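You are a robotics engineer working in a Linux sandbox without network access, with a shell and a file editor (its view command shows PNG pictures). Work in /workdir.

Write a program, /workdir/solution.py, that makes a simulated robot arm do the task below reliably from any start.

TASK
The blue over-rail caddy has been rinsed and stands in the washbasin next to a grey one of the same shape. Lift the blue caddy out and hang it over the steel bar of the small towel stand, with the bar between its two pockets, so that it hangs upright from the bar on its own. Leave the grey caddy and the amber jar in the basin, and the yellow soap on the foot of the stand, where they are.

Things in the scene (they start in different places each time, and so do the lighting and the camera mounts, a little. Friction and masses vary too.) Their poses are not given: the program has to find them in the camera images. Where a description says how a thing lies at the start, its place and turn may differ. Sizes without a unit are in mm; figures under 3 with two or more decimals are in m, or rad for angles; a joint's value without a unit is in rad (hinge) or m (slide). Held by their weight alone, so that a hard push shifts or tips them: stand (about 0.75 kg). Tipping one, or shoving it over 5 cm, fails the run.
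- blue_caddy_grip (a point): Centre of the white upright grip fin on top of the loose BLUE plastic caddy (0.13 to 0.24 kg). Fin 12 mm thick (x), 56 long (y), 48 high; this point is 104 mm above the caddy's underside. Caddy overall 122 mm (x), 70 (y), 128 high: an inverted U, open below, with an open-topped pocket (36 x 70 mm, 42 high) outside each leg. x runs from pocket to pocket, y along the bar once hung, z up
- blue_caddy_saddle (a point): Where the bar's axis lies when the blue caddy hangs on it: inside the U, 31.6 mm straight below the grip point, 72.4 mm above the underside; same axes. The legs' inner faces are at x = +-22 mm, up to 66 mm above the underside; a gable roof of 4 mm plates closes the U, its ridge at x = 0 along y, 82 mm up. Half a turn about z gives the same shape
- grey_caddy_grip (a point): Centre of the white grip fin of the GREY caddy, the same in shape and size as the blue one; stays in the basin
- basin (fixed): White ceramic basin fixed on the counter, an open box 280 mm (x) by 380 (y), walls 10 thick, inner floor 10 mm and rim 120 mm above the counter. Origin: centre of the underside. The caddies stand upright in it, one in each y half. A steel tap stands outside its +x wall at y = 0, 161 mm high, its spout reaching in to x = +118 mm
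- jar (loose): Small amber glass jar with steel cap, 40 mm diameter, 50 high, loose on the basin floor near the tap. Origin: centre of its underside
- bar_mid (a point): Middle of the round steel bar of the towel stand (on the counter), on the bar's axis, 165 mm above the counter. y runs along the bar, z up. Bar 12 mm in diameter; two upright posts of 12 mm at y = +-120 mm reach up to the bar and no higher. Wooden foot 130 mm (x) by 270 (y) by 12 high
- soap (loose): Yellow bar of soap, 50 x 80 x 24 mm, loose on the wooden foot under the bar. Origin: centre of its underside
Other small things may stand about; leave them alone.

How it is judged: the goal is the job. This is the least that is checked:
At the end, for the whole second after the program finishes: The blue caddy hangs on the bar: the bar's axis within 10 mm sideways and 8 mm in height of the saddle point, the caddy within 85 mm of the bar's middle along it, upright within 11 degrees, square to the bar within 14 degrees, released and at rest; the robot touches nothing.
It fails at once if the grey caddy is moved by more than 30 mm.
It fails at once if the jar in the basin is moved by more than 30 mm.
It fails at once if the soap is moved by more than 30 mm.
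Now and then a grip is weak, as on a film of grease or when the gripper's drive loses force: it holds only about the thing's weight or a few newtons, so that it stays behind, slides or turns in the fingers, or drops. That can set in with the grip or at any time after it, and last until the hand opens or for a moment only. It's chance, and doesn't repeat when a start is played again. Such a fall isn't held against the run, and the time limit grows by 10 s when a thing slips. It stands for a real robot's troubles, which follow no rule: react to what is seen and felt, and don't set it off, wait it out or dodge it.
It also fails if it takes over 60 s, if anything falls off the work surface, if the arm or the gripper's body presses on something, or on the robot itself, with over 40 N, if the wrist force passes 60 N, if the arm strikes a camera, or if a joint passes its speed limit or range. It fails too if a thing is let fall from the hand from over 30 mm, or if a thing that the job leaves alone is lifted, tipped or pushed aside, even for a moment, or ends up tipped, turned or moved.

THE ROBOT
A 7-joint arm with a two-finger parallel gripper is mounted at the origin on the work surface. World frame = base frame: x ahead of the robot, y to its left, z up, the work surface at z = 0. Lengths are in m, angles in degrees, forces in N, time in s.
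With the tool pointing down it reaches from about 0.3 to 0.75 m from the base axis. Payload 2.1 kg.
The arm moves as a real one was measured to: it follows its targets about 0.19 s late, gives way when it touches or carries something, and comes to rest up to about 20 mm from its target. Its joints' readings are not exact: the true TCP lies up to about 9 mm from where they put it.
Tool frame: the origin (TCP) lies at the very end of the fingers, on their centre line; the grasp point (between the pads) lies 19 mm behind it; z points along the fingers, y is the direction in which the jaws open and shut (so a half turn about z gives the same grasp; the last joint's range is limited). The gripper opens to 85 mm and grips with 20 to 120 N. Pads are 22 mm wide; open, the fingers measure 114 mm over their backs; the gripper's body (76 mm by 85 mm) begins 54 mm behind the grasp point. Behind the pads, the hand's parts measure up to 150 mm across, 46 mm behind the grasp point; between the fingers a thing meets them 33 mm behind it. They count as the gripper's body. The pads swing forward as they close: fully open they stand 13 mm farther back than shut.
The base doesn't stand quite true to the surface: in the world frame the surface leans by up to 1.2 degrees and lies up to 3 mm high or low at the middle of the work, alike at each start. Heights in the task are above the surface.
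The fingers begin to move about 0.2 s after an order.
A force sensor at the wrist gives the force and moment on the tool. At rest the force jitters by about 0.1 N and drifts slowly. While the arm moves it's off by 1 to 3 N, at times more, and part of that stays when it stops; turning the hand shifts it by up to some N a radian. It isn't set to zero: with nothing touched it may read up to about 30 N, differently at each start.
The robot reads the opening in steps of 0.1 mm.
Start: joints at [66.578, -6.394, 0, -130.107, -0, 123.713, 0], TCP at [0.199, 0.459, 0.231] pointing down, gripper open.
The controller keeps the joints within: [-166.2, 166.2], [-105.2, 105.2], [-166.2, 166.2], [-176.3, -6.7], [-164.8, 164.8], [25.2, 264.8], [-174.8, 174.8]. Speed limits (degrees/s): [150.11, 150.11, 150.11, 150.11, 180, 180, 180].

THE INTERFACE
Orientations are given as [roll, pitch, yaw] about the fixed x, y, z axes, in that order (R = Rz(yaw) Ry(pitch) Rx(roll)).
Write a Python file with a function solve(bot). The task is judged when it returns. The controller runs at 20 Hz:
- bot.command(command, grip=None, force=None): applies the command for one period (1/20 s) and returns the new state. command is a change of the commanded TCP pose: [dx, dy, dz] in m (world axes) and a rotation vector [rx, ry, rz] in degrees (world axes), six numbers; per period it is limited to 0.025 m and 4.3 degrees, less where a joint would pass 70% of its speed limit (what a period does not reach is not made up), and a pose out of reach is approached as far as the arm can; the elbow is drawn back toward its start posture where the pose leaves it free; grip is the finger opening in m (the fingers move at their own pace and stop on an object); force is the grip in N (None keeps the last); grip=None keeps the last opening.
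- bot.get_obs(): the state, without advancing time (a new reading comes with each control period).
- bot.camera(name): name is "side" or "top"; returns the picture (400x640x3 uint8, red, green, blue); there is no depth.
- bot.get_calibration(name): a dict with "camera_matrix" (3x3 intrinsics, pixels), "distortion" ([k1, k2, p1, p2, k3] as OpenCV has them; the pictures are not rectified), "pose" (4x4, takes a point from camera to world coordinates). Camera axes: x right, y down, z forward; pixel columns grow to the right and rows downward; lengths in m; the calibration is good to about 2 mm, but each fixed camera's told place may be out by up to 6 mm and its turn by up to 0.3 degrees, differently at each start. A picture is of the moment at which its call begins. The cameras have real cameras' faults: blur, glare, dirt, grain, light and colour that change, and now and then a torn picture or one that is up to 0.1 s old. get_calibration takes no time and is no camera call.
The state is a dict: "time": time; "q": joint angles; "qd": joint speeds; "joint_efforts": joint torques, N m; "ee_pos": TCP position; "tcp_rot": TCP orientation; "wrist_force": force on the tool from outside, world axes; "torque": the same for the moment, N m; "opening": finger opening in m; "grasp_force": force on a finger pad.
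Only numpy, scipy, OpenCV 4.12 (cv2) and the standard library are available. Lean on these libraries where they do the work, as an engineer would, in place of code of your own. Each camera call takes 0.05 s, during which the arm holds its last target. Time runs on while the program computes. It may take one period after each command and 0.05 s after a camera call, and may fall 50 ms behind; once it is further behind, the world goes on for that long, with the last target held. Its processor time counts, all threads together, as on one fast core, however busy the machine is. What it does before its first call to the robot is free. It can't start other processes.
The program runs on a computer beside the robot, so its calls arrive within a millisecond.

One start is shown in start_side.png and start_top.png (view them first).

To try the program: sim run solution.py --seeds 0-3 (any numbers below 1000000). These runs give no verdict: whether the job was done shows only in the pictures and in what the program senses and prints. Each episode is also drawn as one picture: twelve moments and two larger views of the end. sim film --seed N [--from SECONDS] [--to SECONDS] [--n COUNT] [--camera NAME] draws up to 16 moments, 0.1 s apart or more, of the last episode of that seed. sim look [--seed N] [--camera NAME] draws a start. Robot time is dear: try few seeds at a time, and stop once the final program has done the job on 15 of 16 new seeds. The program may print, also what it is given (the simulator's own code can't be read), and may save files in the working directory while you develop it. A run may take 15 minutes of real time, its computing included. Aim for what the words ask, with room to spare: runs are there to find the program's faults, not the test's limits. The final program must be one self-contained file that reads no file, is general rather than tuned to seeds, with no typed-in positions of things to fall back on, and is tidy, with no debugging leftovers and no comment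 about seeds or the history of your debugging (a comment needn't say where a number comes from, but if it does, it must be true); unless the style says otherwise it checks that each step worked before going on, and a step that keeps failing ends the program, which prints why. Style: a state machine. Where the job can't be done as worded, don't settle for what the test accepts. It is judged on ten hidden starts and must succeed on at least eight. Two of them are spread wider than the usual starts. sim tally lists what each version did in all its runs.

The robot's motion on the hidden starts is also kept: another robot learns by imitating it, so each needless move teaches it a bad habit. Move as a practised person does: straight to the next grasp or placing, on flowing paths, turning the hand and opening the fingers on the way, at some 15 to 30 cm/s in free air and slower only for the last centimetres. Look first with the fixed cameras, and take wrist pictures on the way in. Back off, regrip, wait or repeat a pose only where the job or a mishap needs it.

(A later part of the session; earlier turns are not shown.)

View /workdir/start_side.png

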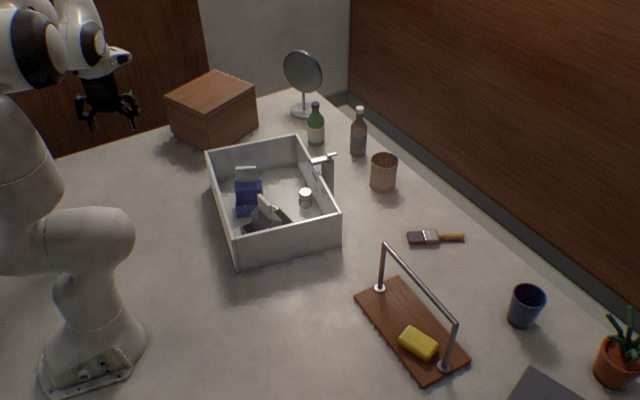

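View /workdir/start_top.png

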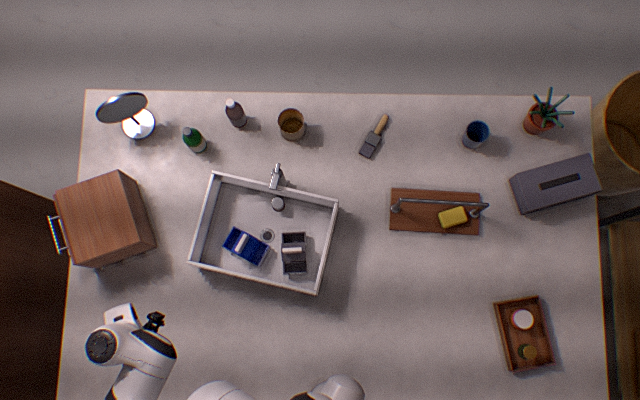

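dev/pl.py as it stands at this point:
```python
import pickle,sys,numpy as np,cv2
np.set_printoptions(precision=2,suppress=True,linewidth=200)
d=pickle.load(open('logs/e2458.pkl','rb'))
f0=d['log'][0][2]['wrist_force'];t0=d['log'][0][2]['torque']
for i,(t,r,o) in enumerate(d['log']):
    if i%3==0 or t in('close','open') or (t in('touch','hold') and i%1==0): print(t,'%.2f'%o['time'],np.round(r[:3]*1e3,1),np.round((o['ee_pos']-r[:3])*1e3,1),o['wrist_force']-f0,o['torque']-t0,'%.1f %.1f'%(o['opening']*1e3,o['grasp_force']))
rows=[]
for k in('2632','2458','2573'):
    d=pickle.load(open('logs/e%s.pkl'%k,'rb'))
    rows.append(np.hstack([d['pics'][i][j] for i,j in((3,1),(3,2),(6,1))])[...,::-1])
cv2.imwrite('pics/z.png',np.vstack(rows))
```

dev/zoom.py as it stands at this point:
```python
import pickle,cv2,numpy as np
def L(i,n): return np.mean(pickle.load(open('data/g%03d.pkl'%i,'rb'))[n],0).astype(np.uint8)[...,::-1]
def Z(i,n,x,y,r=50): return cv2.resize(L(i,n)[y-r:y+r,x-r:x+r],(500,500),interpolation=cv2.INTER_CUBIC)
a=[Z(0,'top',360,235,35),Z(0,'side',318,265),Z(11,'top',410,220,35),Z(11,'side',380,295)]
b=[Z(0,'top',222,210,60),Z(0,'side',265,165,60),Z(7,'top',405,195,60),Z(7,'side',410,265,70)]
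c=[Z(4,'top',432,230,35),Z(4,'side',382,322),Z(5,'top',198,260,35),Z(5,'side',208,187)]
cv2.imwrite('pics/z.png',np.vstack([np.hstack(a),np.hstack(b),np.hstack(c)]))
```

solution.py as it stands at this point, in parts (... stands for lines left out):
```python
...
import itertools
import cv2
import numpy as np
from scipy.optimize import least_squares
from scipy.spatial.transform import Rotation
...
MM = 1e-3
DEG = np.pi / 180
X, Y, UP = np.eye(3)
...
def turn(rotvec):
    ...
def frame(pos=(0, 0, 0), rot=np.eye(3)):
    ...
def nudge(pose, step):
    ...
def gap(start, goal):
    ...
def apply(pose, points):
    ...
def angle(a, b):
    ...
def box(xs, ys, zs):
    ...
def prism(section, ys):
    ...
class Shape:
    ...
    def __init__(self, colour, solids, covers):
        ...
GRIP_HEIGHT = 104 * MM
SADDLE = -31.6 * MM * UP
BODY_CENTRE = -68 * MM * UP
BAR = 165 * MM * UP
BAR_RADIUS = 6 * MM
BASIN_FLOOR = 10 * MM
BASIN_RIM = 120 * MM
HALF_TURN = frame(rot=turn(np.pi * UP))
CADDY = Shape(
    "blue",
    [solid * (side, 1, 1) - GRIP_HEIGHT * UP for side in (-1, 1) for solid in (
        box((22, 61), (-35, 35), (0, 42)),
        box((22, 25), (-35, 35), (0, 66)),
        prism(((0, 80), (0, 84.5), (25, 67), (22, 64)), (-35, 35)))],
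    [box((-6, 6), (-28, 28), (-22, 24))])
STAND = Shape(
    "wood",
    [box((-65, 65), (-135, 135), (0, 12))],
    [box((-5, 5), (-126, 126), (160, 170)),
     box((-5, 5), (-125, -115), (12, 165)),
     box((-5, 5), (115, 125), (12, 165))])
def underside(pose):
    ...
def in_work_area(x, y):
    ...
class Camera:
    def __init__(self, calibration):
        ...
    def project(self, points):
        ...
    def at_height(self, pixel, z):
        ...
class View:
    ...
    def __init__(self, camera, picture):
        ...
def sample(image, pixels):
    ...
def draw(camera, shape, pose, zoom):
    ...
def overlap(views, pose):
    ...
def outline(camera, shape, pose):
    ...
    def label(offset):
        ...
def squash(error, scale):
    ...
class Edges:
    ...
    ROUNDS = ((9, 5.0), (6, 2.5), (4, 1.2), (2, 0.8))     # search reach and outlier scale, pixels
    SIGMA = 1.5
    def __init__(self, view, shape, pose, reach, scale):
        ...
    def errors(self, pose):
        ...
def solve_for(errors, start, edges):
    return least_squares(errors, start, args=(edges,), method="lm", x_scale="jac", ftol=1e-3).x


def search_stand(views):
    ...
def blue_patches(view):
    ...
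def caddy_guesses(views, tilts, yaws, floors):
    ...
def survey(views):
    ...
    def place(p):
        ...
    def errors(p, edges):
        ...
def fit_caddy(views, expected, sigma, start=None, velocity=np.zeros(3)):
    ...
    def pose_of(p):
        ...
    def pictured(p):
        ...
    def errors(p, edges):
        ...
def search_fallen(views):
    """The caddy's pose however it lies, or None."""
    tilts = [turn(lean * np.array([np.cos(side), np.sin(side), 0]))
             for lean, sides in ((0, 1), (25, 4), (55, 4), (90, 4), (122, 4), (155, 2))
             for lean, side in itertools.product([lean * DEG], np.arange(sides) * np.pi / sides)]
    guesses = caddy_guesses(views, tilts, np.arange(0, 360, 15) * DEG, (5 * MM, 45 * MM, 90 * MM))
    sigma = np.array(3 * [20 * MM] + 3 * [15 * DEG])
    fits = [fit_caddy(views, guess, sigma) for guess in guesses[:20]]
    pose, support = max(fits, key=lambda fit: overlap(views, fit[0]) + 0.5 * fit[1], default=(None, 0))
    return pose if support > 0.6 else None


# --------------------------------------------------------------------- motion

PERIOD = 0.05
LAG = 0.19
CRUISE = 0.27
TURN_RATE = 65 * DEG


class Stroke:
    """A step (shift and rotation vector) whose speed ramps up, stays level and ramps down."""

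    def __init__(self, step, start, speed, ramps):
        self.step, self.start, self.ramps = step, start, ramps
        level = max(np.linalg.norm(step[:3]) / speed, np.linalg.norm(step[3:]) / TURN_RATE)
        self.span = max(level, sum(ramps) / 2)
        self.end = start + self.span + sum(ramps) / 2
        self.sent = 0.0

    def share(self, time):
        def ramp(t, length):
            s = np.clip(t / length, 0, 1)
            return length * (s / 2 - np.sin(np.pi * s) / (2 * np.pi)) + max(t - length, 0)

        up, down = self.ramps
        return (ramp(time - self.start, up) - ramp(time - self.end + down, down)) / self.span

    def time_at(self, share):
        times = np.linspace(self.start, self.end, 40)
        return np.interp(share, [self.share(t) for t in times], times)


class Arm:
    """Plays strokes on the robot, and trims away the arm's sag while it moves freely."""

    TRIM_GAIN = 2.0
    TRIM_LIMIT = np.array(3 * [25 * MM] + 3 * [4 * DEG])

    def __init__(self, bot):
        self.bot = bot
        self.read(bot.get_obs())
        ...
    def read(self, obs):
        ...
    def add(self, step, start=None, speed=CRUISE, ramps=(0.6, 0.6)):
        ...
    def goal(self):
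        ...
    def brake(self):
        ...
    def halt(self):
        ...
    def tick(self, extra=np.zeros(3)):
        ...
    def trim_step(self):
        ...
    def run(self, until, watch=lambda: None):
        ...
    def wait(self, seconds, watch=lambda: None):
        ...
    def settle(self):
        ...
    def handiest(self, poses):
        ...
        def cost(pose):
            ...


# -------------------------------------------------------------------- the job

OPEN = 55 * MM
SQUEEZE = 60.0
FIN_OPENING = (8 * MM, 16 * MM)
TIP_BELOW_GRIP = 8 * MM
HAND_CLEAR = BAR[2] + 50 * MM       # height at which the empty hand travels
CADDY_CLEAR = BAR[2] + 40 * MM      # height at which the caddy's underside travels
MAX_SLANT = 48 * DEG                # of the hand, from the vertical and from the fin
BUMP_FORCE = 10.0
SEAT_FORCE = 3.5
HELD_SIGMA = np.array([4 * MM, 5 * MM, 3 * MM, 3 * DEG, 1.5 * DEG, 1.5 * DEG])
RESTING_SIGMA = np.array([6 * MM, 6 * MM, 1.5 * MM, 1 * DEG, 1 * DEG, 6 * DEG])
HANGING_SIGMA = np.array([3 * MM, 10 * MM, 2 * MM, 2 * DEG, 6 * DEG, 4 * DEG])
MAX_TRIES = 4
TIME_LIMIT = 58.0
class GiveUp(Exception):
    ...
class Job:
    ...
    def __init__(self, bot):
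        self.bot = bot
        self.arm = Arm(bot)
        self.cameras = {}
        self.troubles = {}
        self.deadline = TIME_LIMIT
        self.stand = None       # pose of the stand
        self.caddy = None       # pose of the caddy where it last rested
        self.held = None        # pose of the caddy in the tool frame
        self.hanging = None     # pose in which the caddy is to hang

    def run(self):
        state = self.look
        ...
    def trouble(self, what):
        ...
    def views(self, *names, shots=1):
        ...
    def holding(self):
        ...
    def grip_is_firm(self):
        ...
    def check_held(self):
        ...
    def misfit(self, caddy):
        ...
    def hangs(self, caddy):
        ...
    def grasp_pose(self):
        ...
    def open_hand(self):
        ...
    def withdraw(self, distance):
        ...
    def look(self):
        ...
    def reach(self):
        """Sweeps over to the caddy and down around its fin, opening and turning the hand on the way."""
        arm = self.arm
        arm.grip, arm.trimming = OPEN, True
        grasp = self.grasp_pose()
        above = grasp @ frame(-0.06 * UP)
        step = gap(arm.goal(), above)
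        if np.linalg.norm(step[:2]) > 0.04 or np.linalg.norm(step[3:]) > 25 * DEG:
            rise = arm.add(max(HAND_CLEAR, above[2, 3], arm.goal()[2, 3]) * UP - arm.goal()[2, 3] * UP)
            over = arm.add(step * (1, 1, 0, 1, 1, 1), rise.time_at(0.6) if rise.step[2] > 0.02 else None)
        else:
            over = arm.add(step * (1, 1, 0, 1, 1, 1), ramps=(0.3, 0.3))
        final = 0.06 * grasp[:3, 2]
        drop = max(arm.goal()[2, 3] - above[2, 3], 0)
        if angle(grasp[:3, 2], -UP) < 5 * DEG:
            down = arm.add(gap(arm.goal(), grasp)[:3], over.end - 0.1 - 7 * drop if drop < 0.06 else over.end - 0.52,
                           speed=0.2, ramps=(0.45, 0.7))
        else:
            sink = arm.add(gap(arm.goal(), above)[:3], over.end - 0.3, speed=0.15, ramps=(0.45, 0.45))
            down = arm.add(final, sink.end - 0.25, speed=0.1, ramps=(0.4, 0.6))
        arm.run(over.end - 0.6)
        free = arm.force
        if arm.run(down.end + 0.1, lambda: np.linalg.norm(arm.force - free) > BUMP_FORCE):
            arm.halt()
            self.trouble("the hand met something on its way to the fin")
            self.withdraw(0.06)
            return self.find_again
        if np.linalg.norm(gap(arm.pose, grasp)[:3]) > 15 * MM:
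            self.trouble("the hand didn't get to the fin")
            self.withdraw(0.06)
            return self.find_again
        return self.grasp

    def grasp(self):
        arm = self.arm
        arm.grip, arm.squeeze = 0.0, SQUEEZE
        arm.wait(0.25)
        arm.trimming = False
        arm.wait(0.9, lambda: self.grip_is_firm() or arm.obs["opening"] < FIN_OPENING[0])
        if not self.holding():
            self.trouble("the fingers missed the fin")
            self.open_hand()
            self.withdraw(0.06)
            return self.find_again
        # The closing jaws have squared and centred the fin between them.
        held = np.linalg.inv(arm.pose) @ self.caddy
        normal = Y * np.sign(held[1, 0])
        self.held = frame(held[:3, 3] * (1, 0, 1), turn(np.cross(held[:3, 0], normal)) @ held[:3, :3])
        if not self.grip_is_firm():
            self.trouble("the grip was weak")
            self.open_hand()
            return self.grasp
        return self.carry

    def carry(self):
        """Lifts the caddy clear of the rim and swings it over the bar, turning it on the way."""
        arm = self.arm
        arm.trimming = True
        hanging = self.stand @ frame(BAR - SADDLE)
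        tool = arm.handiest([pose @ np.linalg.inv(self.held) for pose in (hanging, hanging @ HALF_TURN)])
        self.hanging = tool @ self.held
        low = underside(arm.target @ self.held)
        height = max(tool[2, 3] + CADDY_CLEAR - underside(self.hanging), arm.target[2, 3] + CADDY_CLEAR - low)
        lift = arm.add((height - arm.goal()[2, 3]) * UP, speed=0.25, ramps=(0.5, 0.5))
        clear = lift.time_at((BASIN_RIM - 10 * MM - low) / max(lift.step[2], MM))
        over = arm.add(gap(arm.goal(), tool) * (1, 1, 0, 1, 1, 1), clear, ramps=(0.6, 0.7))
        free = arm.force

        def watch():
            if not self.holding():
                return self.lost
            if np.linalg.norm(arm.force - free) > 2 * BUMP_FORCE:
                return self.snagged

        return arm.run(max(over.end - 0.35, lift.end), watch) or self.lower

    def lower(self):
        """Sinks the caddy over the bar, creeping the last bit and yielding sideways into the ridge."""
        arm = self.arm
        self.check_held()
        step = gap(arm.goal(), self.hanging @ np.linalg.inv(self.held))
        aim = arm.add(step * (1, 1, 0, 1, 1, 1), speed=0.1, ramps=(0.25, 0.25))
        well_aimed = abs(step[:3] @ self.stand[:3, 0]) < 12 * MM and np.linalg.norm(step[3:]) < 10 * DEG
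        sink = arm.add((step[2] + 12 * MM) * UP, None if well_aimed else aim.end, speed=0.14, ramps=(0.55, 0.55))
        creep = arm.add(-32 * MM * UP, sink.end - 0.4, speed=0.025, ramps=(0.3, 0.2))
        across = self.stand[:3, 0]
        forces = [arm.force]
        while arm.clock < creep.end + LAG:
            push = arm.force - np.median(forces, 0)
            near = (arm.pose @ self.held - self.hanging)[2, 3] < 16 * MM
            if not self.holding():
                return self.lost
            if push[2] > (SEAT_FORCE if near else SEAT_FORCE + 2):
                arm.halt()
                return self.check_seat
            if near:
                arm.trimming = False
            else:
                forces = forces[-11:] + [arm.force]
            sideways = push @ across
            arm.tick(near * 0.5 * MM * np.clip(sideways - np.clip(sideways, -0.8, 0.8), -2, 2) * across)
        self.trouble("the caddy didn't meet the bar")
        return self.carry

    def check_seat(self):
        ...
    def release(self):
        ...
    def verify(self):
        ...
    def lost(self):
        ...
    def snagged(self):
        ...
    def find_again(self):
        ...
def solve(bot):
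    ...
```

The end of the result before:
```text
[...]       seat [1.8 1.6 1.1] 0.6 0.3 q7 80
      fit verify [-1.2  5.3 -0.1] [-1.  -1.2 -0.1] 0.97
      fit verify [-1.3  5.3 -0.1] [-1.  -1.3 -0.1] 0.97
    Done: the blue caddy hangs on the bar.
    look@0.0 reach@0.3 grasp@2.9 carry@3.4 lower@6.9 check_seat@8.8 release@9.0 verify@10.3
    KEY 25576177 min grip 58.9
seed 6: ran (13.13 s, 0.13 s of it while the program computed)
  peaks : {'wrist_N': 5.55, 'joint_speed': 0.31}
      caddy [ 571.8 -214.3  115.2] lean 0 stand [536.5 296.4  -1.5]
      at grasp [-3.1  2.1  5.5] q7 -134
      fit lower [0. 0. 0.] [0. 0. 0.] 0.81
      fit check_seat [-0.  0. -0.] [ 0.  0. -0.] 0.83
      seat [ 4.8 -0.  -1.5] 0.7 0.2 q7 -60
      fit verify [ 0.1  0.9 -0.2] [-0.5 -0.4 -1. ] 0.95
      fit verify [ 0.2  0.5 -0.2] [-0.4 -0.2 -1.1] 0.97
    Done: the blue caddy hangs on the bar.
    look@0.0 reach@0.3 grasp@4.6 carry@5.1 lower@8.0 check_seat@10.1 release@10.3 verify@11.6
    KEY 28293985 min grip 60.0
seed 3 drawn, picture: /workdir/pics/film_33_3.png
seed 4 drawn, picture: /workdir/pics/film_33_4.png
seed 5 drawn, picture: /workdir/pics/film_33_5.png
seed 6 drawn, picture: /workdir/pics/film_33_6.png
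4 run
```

```bash
cd /workdir; cat > dev/pl.py <<'E'
import pickle,sys,numpy as np
np.set_printoptions(precision=1,suppress=True,linewidth=200)
d=pickle.load(open('logs/r%s.pkl'%sys.argv[1],'rb')); a,b=map(float,sys.argv[2:4]); n=int(sys.argv[4]) if len(sys.argv)>4 else 1
f0=d['log'][0][3]['wrist_force']
for s,c,t,o in [l for l in d['log'] if a<=l[3]['time']<=b][::n]:
    print(s,'%.2f'%o['time'],'cmd',c[:3]*1e3,'%.1f'%c[5],'tgt',t*1e3,'err',(o['ee_pos']-t)*1e3,'F',o['wrist_force']-f0,'%.1f %.1f'%(o['opening']*1e3,o['grasp_force']))
E
python3 dev/pl.py 4 3.3 6.2; python3 dev/pl.py 4 8.4 11.3
```

View /workdir/pics/film_33_4.png

```text
reach 3.32 cmd [  5.2 -12.5  -0.2] -1.0 tgt [ 479.6 -214.2  228.5] err [-30.8  50.2   1.6] F [ 1.  -0.1  0.8] 55.0 0.0
reach 3.37 cmd [  5.2 -12.5  -0.2] -1.0 tgt [ 484.8 -226.6  228.5] err [-30.8  50.5   1.5] F [1.  1.  0.6] 55.0 0.0
reach 3.42 cmd [  5.2 -12.4  -0.2] -1.0 tgt [ 490.  -239.1  228.5] err [-30.7  50.8   1.4] F [1. 0. 0.] 55.0 0.0
reach 3.47 cmd [  5.1 -12.2  -0.1] -1.0 tgt [ 495.1 -251.3  228.5] err [-30.2  50.7   1.4] F [ 0.6  0.1 -0.6] 55.0 0.0
reach 3.52 cmd [  4.8 -11.5  -0.2] -0.9 tgt [ 499.9 -262.8  228.4] err [-29.3  49.8   1.3] F [-0.5  0.5  1. ] 55.0 0.0
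reach 3.57 cmd [  4.4 -10.5  -0.8] -0.8 tgt [ 504.2 -273.3  227.7] err [-27.8  47.8   1.9] F [1.  0.1 0.6] 55.0 0.0
reach 3.62 cmd [ 3.8 -9.2 -1.9] -0.7 tgt [ 508.1 -282.4  225.9] err [-25.8  44.4   3.4] F [0.6 1.2 0.1] 55.0 0.0
reach 3.67 cmd [ 3.2 -7.7 -3.4] -0.6 tgt [ 511.3 -290.1  222.6] err [-23.3  39.6   6.2] F [-0.3 -0.1 -0.3] 55.0 0.0
reach 3.72 cmd [ 2.5 -6.  -5.1] -0.5 tgt [ 513.8 -296.1  217.5] err [-20.6  33.6  10.2] F [ 1.2 -0.   1.4] 55.0 0.0
reach 3.77 cmd [ 1.9 -4.4 -6.7] -0.3 tgt [ 515.7 -300.6  210.8] err [-17.9  26.9  15.1] F [ 0.5 -0.2  0.8] 55.0 0.0
reach 3.82 cmd [ 1.2 -3.  -8.2] -0.2 tgt [ 516.9 -303.5  202.6] err [-15.3  20.3  20.5] F [ 0.2 -0.5  1.3] 55.0 0.0
reach 3.87 cmd [ 0.7 -1.7 -9.3] -0.1 tgt [ 517.6 -305.3  193.3] err [-13.1  14.4  25.7] F [ 0.4 -0.6  0.8] 55.0 0.0
reach 3.92 cmd [ 0.3 -0.8 -9.9] -0.1 tgt [ 517.9 -306.   183.4] err [-11.5   9.7  29.9] F [-0.  -0.6  0.5] 55.0 0.0
reach 3.97 cmd [  0.1  -0.2 -10. ] 0.0 tgt [ 518.  -306.2  173.4] err [-10.6   6.6  32.8] F [ 0.3 -1.1  0.2] 55.0 0.0
reach 4.02 cmd [ 0.9 -0.4 -9.9] 0.0 tgt [ 518.  -306.2  163.4] err [-9.7  4.5 34.5] F [ 0.7 -0.5  0.1] 55.0 0.0
reach 4.07 cmd [ 0.9 -0.4 -9.6] 0.0 tgt [ 518.  -306.2  153.8] err [-8.7  3.4 34.8] F [-0.3  0.3 -0.5] 55.0 0.0
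reach 4.12 cmd [ 0.9 -0.3 -9.1] 0.0 tgt [ 518.  -306.2  144.7] err [-7.6  2.9 34.1] F [ 0.3  0.2 -0.7] 55.0 0.0
reach 4.17 cmd [ 0.8 -0.3 -8.4] 0.0 tgt [ 518.  -306.2  136.4] err [-6.   2.6 32.7] F [-0.2 -1.   0.2] 55.0 0.0
reach 4.22 cmd [ 0.6 -0.3 -7.5] 0.0 tgt [ 518.  -306.2  128.9] err [-4.2  2.3 30.3] F [ 1.   0.2 -0. ] 55.0 0.0
reach 4.27 cmd [ 0.4 -0.2 -6.4] 0.0 tgt [ 518.  -306.2  122.5] err [-2.6  2.  27. ] F [ 0.2  0.3 -1.3] 55.0 0.0
reach 4.32 cmd [ 0.3 -0.2 -5.3] 0.0 tgt [ 518.  -306.2  117.1] err [-1.1  1.7 23.1] F [ 0.5  0.1 -1.3] 55.0 0.0
reach 4.37 cmd [ 0.1 -0.2 -4.2] 0.0 tgt [ 518.  -306.2  112.9] err [ 0.   1.2 18.6] F [ 0.4  0.8 -1. ] 55.0 0.0
reach 4.42 cmd [-0.  -0.1 -3.1] 0.0 tgt [ 518.  -306.2  109.8] err [ 0.9  0.7 13.9] F [ 0.5  0.4 -0.2] 55.0 0.0
reach 4.47 cmd [-0.1 -0.1 -2.2] 0.0 tgt [ 518.  -306.2  107.6] err [1.5 0.  9.2] F [ 0.2  0.6 -0.9] 55.0 0.0
reach 4.52 cmd [-0.1 -0.  -1.3] 0.0 tgt [ 518.  -306.2  106.3] err [ 1.8 -0.7  4.8] F [ 0.2  0.7 -0.8] 55.0 0.0
reach 4.57 cmd [-0.2  0.1 -0.7] 0.0 tgt [ 518.  -306.2  105.7] err [ 2.  -1.4  1. ] F [ 0.2  1.  -0.9] 55.0 0.0
reach 4.62 cmd [-0.2  0.1  0.1] 0.0 tgt [ 518.  -306.2  105.4] err [ 2.2 -2.  -2. ] F [ 0.4  0.5 -0.8] 55.0 0.0
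reach 4.67 cmd [-0.2  0.2  0.4] 0.0 tgt [ 518.  -306.2  105.4] err [ 2.4 -2.4 -4. ] F [ 0.5  0.5 -0.7] 55.0 0.0
reach 4.72 cmd [-0.2  0.2  0.5] 0.0 tgt [ 518.  -306.2  105.4] err [ 2.6 -2.6 -5. ] F [ 0.3  0.3 -0.6] 55.0 0.0
reach 4.77 cmd [-0.3  0.3  0.5] 0.0 tgt [ 518.  -306.2  105.4] err [ 2.9 -2.9 -5.5] F [0.2 0.1 0.2] 55.0 0.0
grasp 4.82 cmd [-0.3  0.3  0.5] 0.0 tgt [ 518.  -306.2  105.4] err [ 3.4 -3.1 -5.7] F [0.4 0.1 0.4] 55.0 0.0
grasp 4.87 cmd [-0.3  0.3  0.6] 0.0 tgt [ 518.  -306.2  105.4] err [ 3.7 -3.3 -6. ] F [0.5 0.6 0.3] 55.0 0.0
grasp 4.92 cmd [-0.4  0.3  0.6] 0.0 tgt [ 518.  -306.2  105.4] err [ 4.1 -3.3 -6.2] F [0.5 0.6 0.1] 55.0 0.0
grasp 4.97 cmd [-0.4  0.3  0.6] 0.0 tgt [ 518.  -306.2  105.4] err [ 4.5 -3.2 -6.4] F [-0.   0.5 -0.1] 55.0 0.0
grasp 5.02 cmd [-0.5  0.3  0.6] 0.0 tgt [ 518.  -306.2  105.4] err [ 5.  -2.9 -6.2] F [ 0.3  0.4 -0.3] 49.2 0.0
grasp 5.07 cmd [0. 0. 0.] 0.0 tgt [ 518.  -306.2  105.4] err [ 5.4 -2.6 -6. ] F [ 0.1  0.7 -0.4] 41.8 0.0
grasp 5.12 cmd [0. 0. 0.] 0.0 tgt [ 518.  -306.2  105.4] err [ 5.7 -2.1 -5.5] F [ 0.3  0.4 -0.4] 34.2 0.0
grasp 5.17 cmd [0. 0. 0.] 0.0 tgt [ 518.  -306.2  105.4] err [ 5.8 -1.7 -5. ] F [ 0.4  0.5 -0.3] 26.8 0.0
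grasp 5.22 cmd [0. 0. 0.] 0.0 tgt [ 518.  -306.2  105.4] err [ 5.9 -1.4 -4.5] F [ 0.5  0.4 -0.1] 19.3 0.0
grasp 5.27 cmd [0. 0. 0.] 0.0 tgt [ 518.  -306.2  105.4] err [ 6.  -1.5 -4. ] F [-3.4  4.5 16.1] 11.9 34.8
carry 5.32 cmd [-0.6  0.2  0.5] 0.0 tgt [ 518.  -306.2  105.5] err [ 7.  -2.7 -1.8] F [ 0.3  0.6 -0.8] 11.4 58.5
carry 5.37 cmd [-0.7  0.3  0.9] -0.0 tgt [ 518.  -306.2  106.2] err [ 6.7 -2.4 -2. ] F [ 0.3  0.3 -1.3] 11.4 58.6
carry 5.42 cmd [-0.7  0.2  2. ] -0.0 tgt [ 518.  -306.2  108.1] err [ 5.9 -1.9 -4.4] F [ 0.1  0.6 -1.7] 11.4 58.6
carry 5.47 cmd [-0.6  0.2  3.6] -0.0 tgt [ 518.  -306.2  111.5] err [ 4.8 -1.3 -8.9] F [-0.1  2.1  4.8] 11.4 59.6
carry 5.52 cmd [-0.5  0.1  5.6] -0.0 tgt [ 518.  -306.2  116.8] err [  4.7  -1.4 -13.9] F [ 0.7  0.3 -1.9] 11.4 58.5
carry 5.57 cmd [-0.5  0.1  7.2] -0.0 tgt [ 518.  -306.2  124. ] err [  4.4  -1.4 -20.8] F [ 0.3  0.6 -2.3] 11.4 58.5
carry 5.62 cmd [-0.4  0.1  9.1] -0.1 tgt [ 518.  -306.2  133.1] err [  4.2  -1.6 -29. ] F [ 0.2  0.6 -2.8] 11.4 58.5
carry 5.67 cmd [-0.4  0.2 10.7] -0.1 tgt [ 518.  -306.2  143.7] err [  4.5  -2.2 -37.5] F [ 0.1  0.3 -2.9] 11.4 58.5
carry 5.72 cmd [-0.4  0.2 11.8] -0.1 tgt [ 518.  -306.2  155.5] err [  5.   -3.  -45.6] F [ 0.6 -0.2 -2.5] 11.4 58.5
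carry 5.77 cmd [-0.5  0.3 12.4] -0.1 tgt [ 518.  -306.2  167.9] err [  5.   -3.2 -52.6] F [ 0.6 -0.2 -3.1] 11.4 58.5
snagged 5.82 cmd [ -0.5   0.3 -12.1] -0.1 tgt [ 518.  -306.2  155.8] err [  4.3  -2.8 -33.2] F [ 0.  -0.4 -3. ] 11.4 58.5
snagged 5.87 cmd [ -0.4   0.3 -12.1] -0.1 tgt [ 518.  -306.2  143.7] err [  3.4  -1.9 -12.1] F [ 0.1 -0.1 -2.1] 11.4 58.5
snagged 5.92 cmd [-0.3  0.2  2.4] -0.1 tgt [ 518.  -306.2  143.7] err [ 3.3 -1.2 -3.3] F [-0.2  0.1 -0.5] 11.4 58.5
snagged 5.97 cmd [-0.3  0.1  2.7] -0.1 tgt [ 518.  -306.2  143.7] err [ 3.9 -0.8  3. ] F [ 0.7  0.1 -0.1] 11.4 58.5
snagged 6.02 cmd [-0.4  0.1  0.9] -0.1 tgt [ 518.  -306.2  143.7] err [ 3.9 -0.5  6.1] F [ 0.5  0.5 -0.2] 11.4 58.5
snagged 6.07 cmd [-0.4  0.1  0. ] -0.1 tgt [ 518.  -306.2  143.7] err [ 3.2 -0.3  6.8] F [ 0.3  0.4 -1.3] 11.4 58.5
carry 6.17 cmd [-0.3  0.  -0.6] -0.1 tgt [ 518.  -306.2  143.8] err [1.2 0.3 5. ] F [ 0.3  0.3 -2.4] 11.4 58.5
carry 8.42 cmd [ 3.2 10.4 -0. ] 1.8 tgt [635.3  80.7 297.2] err [-22.  -36.6  -0.1] F [-1.2  0.2 -2.2] 11.4 58.4
carry 8.47 cmd [2.8 9.2 0. ] 1.6 tgt [638.1  89.9 297.2] err [-21.3 -33.5  -0.2] F [-0.6  1.2 -1.6] 11.4 58.4
carry 8.52 cmd [2.4 7.8 0. ] 1.3 tgt [640.5  97.7 297.2] err [-20.4 -29.6  -0.4] F [-1.2  0.3 -2.3] 11.4 58.4
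carry 8.57 cmd [1.9 6.4 0. ] 1.1 tgt [642.4 104.1 297.2] err [-19.1 -25.   -0.6] F [-0.6  0.8 -2.5] 11.4 58.4
lower 8.67 cmd [1.5 5.  0. ] 0.8 tgt [643.9 109.1 297.2] err [-14.8 -11.2  -1.1] F [ 1.1  1.7 -1.9] 11.4 58.4
lower 8.72 cmd [ 1.1  3.6 -0.2] 0.6 tgt [645.  112.7 296.9] err [-13.6  -8.   -1.2] F [ 0.2  1.9 -2.1] 11.4 58.4
lower 8.77 cmd [ 0.7  2.4 -0.7] 0.4 tgt [645.7 115.1 296. ] err [-12.3  -5.4  -0.7] F [ 0.8  1.3 -2. ] 11.4 58.4
lower 8.82 cmd [ 0.4  1.4 -1.4] 0.2 tgt [646.2 116.4 294.4] err [-11.   -3.3   0.5] F [ 0.4  0.7 -2.1] 11.4 58.4
lower 8.87 cmd [ 0.2  0.6 -2.3] 0.1 tgt [646.4 117.1 291.9] err [-9.6 -1.3  2.7] F [ 0.4  0.6 -1.8] 11.4 58.4
lower 8.92 cmd [ 0.   0.2 -3.3] 0.3 tgt [646.4 117.2 288.4] err [-8.3  0.5  5.7] F [ 0.4  0.6 -1.8] 11.4 58.4
lower 8.97 cmd [ 0.8 -0.3 -4.5] 0.2 tgt [646.4 117.2 283.9] err [-7.3  1.8  9.4] F [ 1.1  0.4 -1.6] 11.4 58.4
lower 9.02 cmd [ 0.7 -0.3 -5.4] 0.2 tgt [646.4 117.2 278.5] err [-6.9  2.6 13.3] F [ 0.7  0.2 -1.5] 11.4 58.4
lower 9.07 cmd [ 0.7 -0.3 -6.1] 0.2 tgt [646.4 117.2 272.4] err [-7.   2.9 17.4] F [-0.   0.3 -1.4] 11.4 58.4
lower 9.12 cmd [ 0.7 -0.3 -6.7] 0.2 tgt [646.4 117.2 265.7] err [-7.2  2.7 21.4] F [ 0.3 -0.2 -0.8] 11.4 58.4
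lower 9.17 cmd [ 0.7 -0.3 -7. ] 0.2 tgt [646.4 117.2 258.7] err [-7.4  2.3 25. ] F [-0.1 -0.  -0.5] 11.4 58.4
lower 9.22 cmd [ 0.7 -0.2 -7. ] 0.1 tgt [646.4 117.2 251.7] err [-7.4  1.7 27.8] F [ 0.1 -0.1 -1. ] 11.4 58.4
lower 9.27 cmd [ 0.7 -0.2 -7. ] 0.1 tgt [646.4 117.2 244.7] err [-6.7  1.1 29.9] F [ 0.6 -0.5 -1.4] 11.4 58.4
lower 9.32 cmd [ 0.7 -0.1 -7. ] 0.1 tgt [646.4 117.2 237.7] err [-5.3  0.8 31.2] F [ 0.4  0.3 -1.2] 11.4 58.4
lower 9.37 cmd [ 0.5 -0.1 -7. ] 0.1 tgt [646.4 117.2 230.7] err [-3.7  0.6 31.5] F [ 0.7  0.1 -1.2] 11.4 58.4
lower 9.42 cmd [ 0.4 -0.1 -6.8] 0.1 tgt [646.4 117.2 223.9] err [-2.1  0.4 31. ] F [ 0.4  0.4 -1.8] 11.4 58.4
lower 9.47 cmd [ 0.2 -0.  -6.4] 0.1 tgt [646.4 117.2 217.5] err [-0.8  0.3 29.6] F [ 0.9  0.2 -1.8] 11.4 58.4
lower 9.52 cmd [ 0.1 -0.  -5.7] 0.0 tgt [646.4 117.2 211.8] err [ 0.3  0.3 27.4] F [ 1.1 -0.4 -1.9] 11.4 58.4
lower 9.57 cmd [-0. -0. -5.] 0.0 tgt [646.4 117.2 206.8] err [ 1.   0.3 24.6] F [ 0.2 -0.4 -1.7] 11.4 58.4
lower 9.62 cmd [-0.1 -0.  -4.2] 0.0 tgt [646.4 117.2 202.6] err [ 1.5  0.4 21.4] F [ 0.6 -0.3 -2.2] 11.4 58.4
lower 9.67 cmd [-0.2 -0.  -3.6] 0.0 tgt [646.4 117.2 199. ] err [ 1.7  0.5 18.1] F [ 0.6  0.  -2. ] 11.4 58.4
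lower 9.72 cmd [-0.2 -0.  -2.9] 0.0 tgt [646.4 117.2 196.1] err [ 1.7  0.5 15. ] F [ 0.3  0.2 -2.1] 11.4 58.4
lower 9.77 cmd [-0.2 -0.1 -2.3] 0.0 tgt [646.4 117.2 193.8] err [ 1.6  0.6 12.2] F [ 0.2  0.1 -2.2] 11.4 58.4
lower 9.82 cmd [-0.2 -0.1 -1.8] 0.0 tgt [646.4 117.2 192. ] err [1.4 0.6 9.7] F [ 0.5 -0.3 -2.5] 11.4 58.4
lower 9.87 cmd [-0.1 -0.1 -1.4] 0.0 tgt [646.4 117.2 190.6] err [1.1 0.6 7.7] F [ 0.  -0.3 -2.2] 11.4 58.4
lower 9.92 cmd [ 0.   0.  -1.3] 0.0 tgt [646.4 117.2 189.4] err [0.9 0.5 6.4] F [ 0.1 -0.2 -2.3] 11.4 58.4
lower 9.97 cmd [ 0.   0.  -1.3] 0.0 tgt [646.4 117.2 188.1] err [0.6 0.3 5.8] F [ 0.2 -0.5 -2.1] 11.4 58.4
lower 10.02 cmd [ 0.   0.  -1.3] 0.0 tgt [646.4 117.2 186.9] err [0.4 0.1 5.7] F [ 0.  -0.2 -2.3] 11.4 58.4
lower 10.07 cmd [ 0.   0.  -1.3] 0.0 tgt [646.4 117.2 185.6] err [ 0.3 -0.   5.9] F [-0.  -0.1 -2.2] 11.4 58.5
lower 10.12 cmd [ 0.   0.  -1.3] 0.0 tgt [646.4 117.2 184.4] err [ 0.2 -0.2  6.4] F [ 0.2  0.  -2.1] 11.4 58.5
lower 10.17 cmd [ 0.   0.  -1.3] 0.0 tgt [646.4 117.2 183.1] err [ 0.1 -0.4  6.9] F [ 0.3 -0.1 -1.7] 11.4 58.5
lower 10.22 cmd [ 0.   0.  -1.3] 0.0 tgt [646.4 117.2 181.9] err [ 0.1 -0.5  7.4] F [ 0.3  0.3 -1.7] 11.4 58.5
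lower 10.27 cmd [ 0.   0.  -1.3] 0.0 tgt [646.4 117.2 180.6] err [-0.1 -0.8  7.8] F [ 0.1  0.1 -2. ] 11.4 58.5
lower 10.32 cmd [ 0.   0.  -1.3] 0.0 tgt [646.4 117.2 179.4] err [-0.2 -0.9  8.2] F [0.  0.  0.3] 11.4 58.8
lower 10.37 cmd [ 0.   0.  -1.3] 0.0 tgt [646.4 117.2 178.1] err [ 0.3 -1.1  9.1] F [ 0.6 -0.1 -0.5] 11.4 58.6
lower 10.42 cmd [ 0.   0.  -1.3] 0.0 tgt [646.4 117.2 176.9] err [ 0.7 -1.2  9.9] F [ 0.5  0.  -0.5] 11.4 58.6
lower 10.47 cmd [ 0.   0.  -1.3] 0.0 tgt [646.4 117.2 175.6] err [ 1.1 -1.3 10.8] F [ 0.8 -0.2  0. ] 11.4 58.6
lower 10.52 cmd [ 0.   0.  -1.3] 0.0 tgt [646.4 117.2 174.4] err [ 1.6 -1.5 11.7] F [ 0.8 -0.   0.1] 11.4 58.7
lower 10.57 cmd [ 0.   0.  -1.3] 0.0 tgt [646.4 117.2 173.1] err [ 2.  -1.6 12.6] F [ 1.3 -0.   0.6] 11.4 58.7
lower 10.62 cmd [ 0.   0.  -1.3] 0.0 tgt [646.4 117.2 171.9] err [ 2.5 -1.8 13.5] F [ 1.1 -0.   0.9] 11.4 58.7
lower 10.67 cmd [ 0.   0.  -1.3] 0.0 tgt [646.4 117.2 170.6] err [ 3.  -1.9 14.3] F [ 1.4 -0.2  1.4] 11.4 58.7
lower 10.72 cmd [ 0.  -0.  -1.2] 0.0 tgt [646.4 117.2 169.4] err [ 3.5 -2.  15.1] F [ 1.4 -0.4  1.6] 11.4 58.8
lower 10.77 cmd [ 0.1 -0.  -1.2] 0.0 tgt [646.5 117.2 168.1] err [ 4.  -2.1 15.9] F [ 1.5 -0.4  1.9] 11.4 58.8
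check_seat 10.82 cmd [-0.   0.   1.2] 0.0 tgt [646.5 117.2 169.4] err [ 4.6 -2.2 14.3] F [ 1.7 -0.3  2.4] 11.4 58.8
check_seat 10.87 cmd [-0.   0.   1.2] 0.0 tgt [646.4 117.2 170.6] err [ 5.2 -2.4 12.6] F [ 1.7 -0.1  2.7] 11.4 58.9
release 10.97 cmd [0. 0. 0.] 0.0 tgt [646.4 117.2 170.6] err [ 5.6 -2.5 12.4] F [2.  0.2 2. ] 11.4 58.8
release 11.02 cmd [0. 0. 0.] 0.0 tgt [646.4 117.2 170.6] err [ 5.6 -2.6 12.3] F [1.8 0.  2.5] 11.4 58.9
release 11.07 cmd [0. 0. 0.] 0.0 tgt [646.4 117.2 170.6] err [ 5.6 -2.5 12.3] F [1.8 0.1 2.7] 11.4 58.9
release 11.12 cmd [0. 0. 0.] 0.0 tgt [646.4 117.2 170.6] err [ 5.7 -2.5 12.3] F [1.8 0.1 2.5] 11.4 59.0
release 11.17 cmd [0. 0. 0.] 0.0 tgt [646.4 117.2 170.6] err [ 5.4 -2.6 11.9] F [ 0.2 -0.   0.6] 17.3 0.0
release 11.22 cmd [0. 0. 0.] 0.0 tgt [646.4 117.2 170.6] err [ 4.5 -2.7 10.7] F [0.1 0.  0.4] 24.6 0.0
release 11.27 cmd [0. 0. 0.] 0.0 tgt [646.4 117.2 170.6] err [ 3.6 -2.7  9.5] F [0.3 0.1 0.2] 32.1 0.0
```

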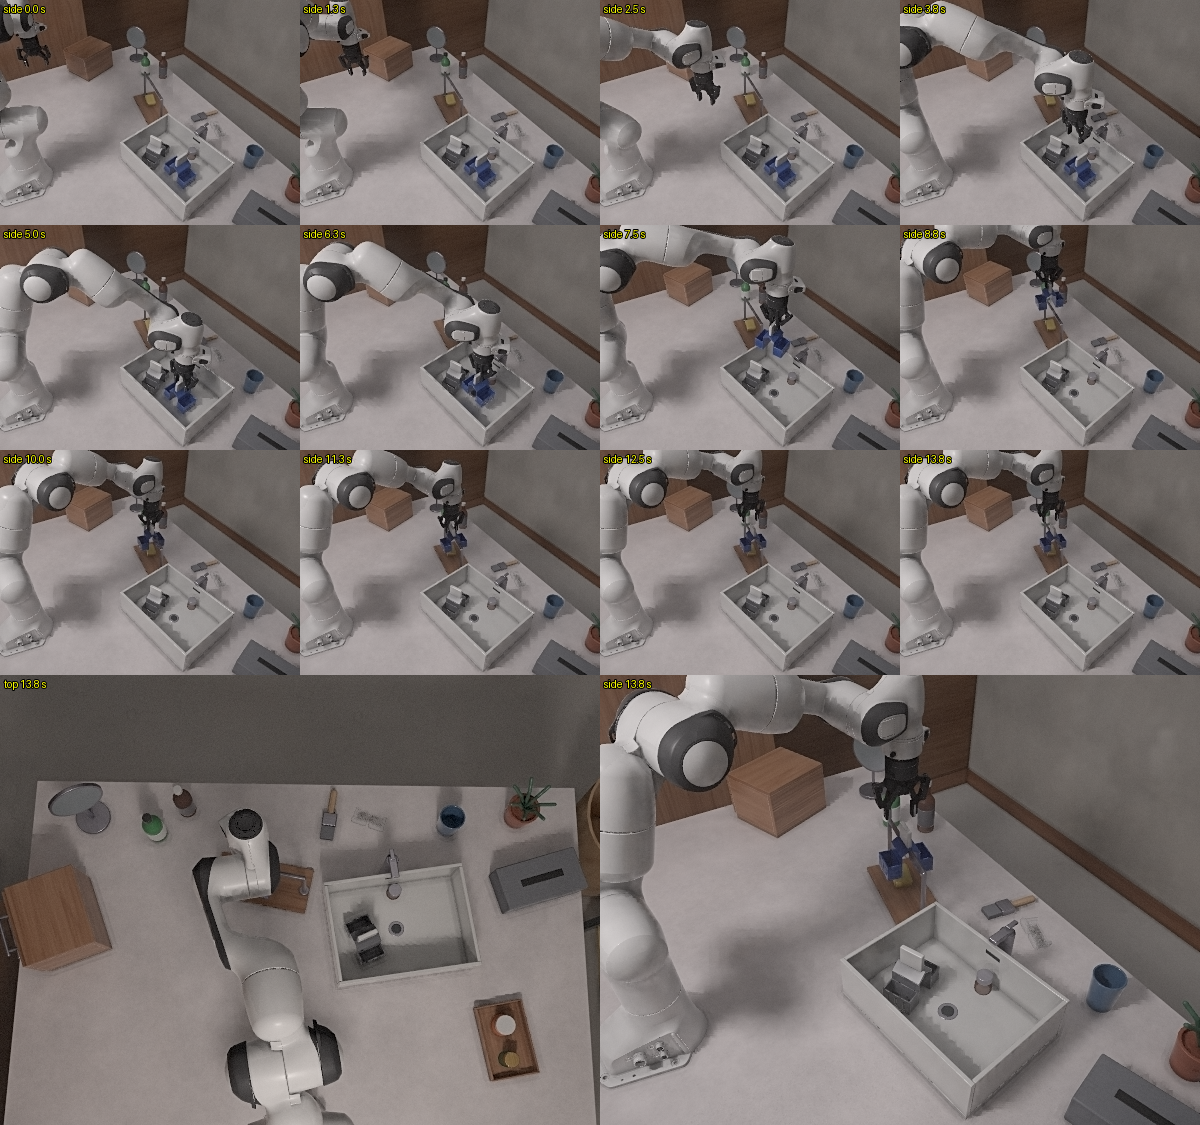

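```bash
cd /workdir; python3 - <<'E'
s=open('solution.py').read()
s=s.replace('''    return least_squares(errors, start, args=(edges,), method="lm", x_scale="jac", ftol=1e-3).x''','''    return start + least_squares(lambda change: errors(start + change, edges), np.zeros(len(start)),
                                 method="lm", x_scale="jac", ftol=1e-3).x''')
s=s.replace("TRIM_GAIN = 2.0","TRIM_GAIN = 1.3").replace("TIP_BELOW_GRIP = 8","TIP_BELOW_GRIP = 6").replace("-32 * MM * UP","-42 * MM * UP")
s=s.replace('''        free = arm.force

        def watch():''','''
        def watch():''').replace("arm.force - free) > 2 * BUMP_FORCE","arm.force - self.unloaded) > 2 * BUMP_FORCE")
s=s.replace('''        arm.wait(0.25)
        arm.trimming = False''','''        self.unloaded = arm.force
        arm.wait(0.25)
        arm.trimming = False''')
s=s.replace('''is to hang

''','''is to hang
        self.unloaded = None    # wrist force just before the grasp

''',1)
open('solution.py','w').write(s)
E
cat > dev/ov.py <<'E'
import sys,pickle; sys.path[:0]=['.']
from solution import *
np.set_printoptions(precision=1,suppress=True,linewidth=200)
def crop(v,pose,r=45,S=300):
    c=v.camera.project(apply(pose,CADDY.corners)); m=((c.min(0)+c.max(0))/2).astype(int)
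    z=S/(2*r); M=np.array([[z,0,S/2-z*m[0]],[0,z,S/2-z*m[1]]])
    im=cv2.warpAffine(np.clip(v.rgb[...,::-1]*130/np.median(v.rgb[150:330,150:480]),0,255).astype(np.uint8),M,(S,S),flags=cv2.INTER_CUBIC)
    pts,_=outline(v.camera,CADDY,pose)
    for p in v.camera.project(apply(pose,pts)): cv2.circle(im,tuple(np.rint(M@[*p,1]).astype(int)),1,(0,255,0),-1)
    return im
if __name__=='__main__':
  import time
  rows=[]
  for s in sys.argv[1:]:
    d=pickle.load(open('logs/r%s.pkl'%s,'rb')); row=[]
    for st,k,p,sup in [f for f in d['fits'] if f[0] in('lower','check_seat','verify')][:3]:
        v=View(Camera(d['cal']['side']),d['pics'][k][3]); t=time.time()
        q,su=fit_caddy([v],p,HELD_SIGMA); g=gap(np.eye(4),np.linalg.inv(p)@q)
        print(s,st,g[:3]*1e3,g[3:]/DEG,'%.2f %.2f %.3f'%(su,overlap([v],q),time.time()-t))
        row+=[crop(v,p),crop(v,q)]
    rows.append(np.hstack(row))
  cv2.imwrite('pics/z.png',np.vstack(rows))
E
python3 dev/ov.py 3 4 5 6
```

View /workdir/pics/z.png

```text
3 lower [0.9 6.8 1.1] [ 1.7 -0.9 -0.6] 0.96 0.83 0.015
3 check_seat [1.2 5.8 0.7] [ 1.1 -0.5 -0.2] 0.85 0.65 0.013
3 verify [ 0.5  0.4 -1.1] [0.2 0.2 0.1] 0.86 0.72 0.015
4 lower [-7.   6.7  1.7] [ 0.6  0.9 -0.6] 0.88 0.62 0.014
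4 check_seat [-6.5  6.5  1. ] [ 1.4  1.  -0.5] 0.88 0.61 0.013
4 verify [ 0.1  0.7 -0.1] [-0.6  0.1  0. ] 0.93 0.72 0.013
5 lower [-0.3  4.6 -0.7] [-0.4 -0.4 -0.7] 1.00 0.87 0.015
5 check_seat [-2.1  3.9  0.3] [-0.6 -0.4 -0.2] 0.97 0.76 0.016
5 verify [-0.5  1.5  0.1] [-1.3 -0.3 -0. ] 0.97 0.82 0.015
6 lower [-3.4  4.3  0.4] [-0.1  0.1 -0. ] 1.00 0.83 0.013
6 check_seat [-3.4  2.5 -0.5] [-0.3  0.5 -0.6] 0.95 0.72 0.013
6 verify [ 0.1  0.6 -0.3] [-0.5 -0.  -0.2] 0.92 0.72 0.013
```

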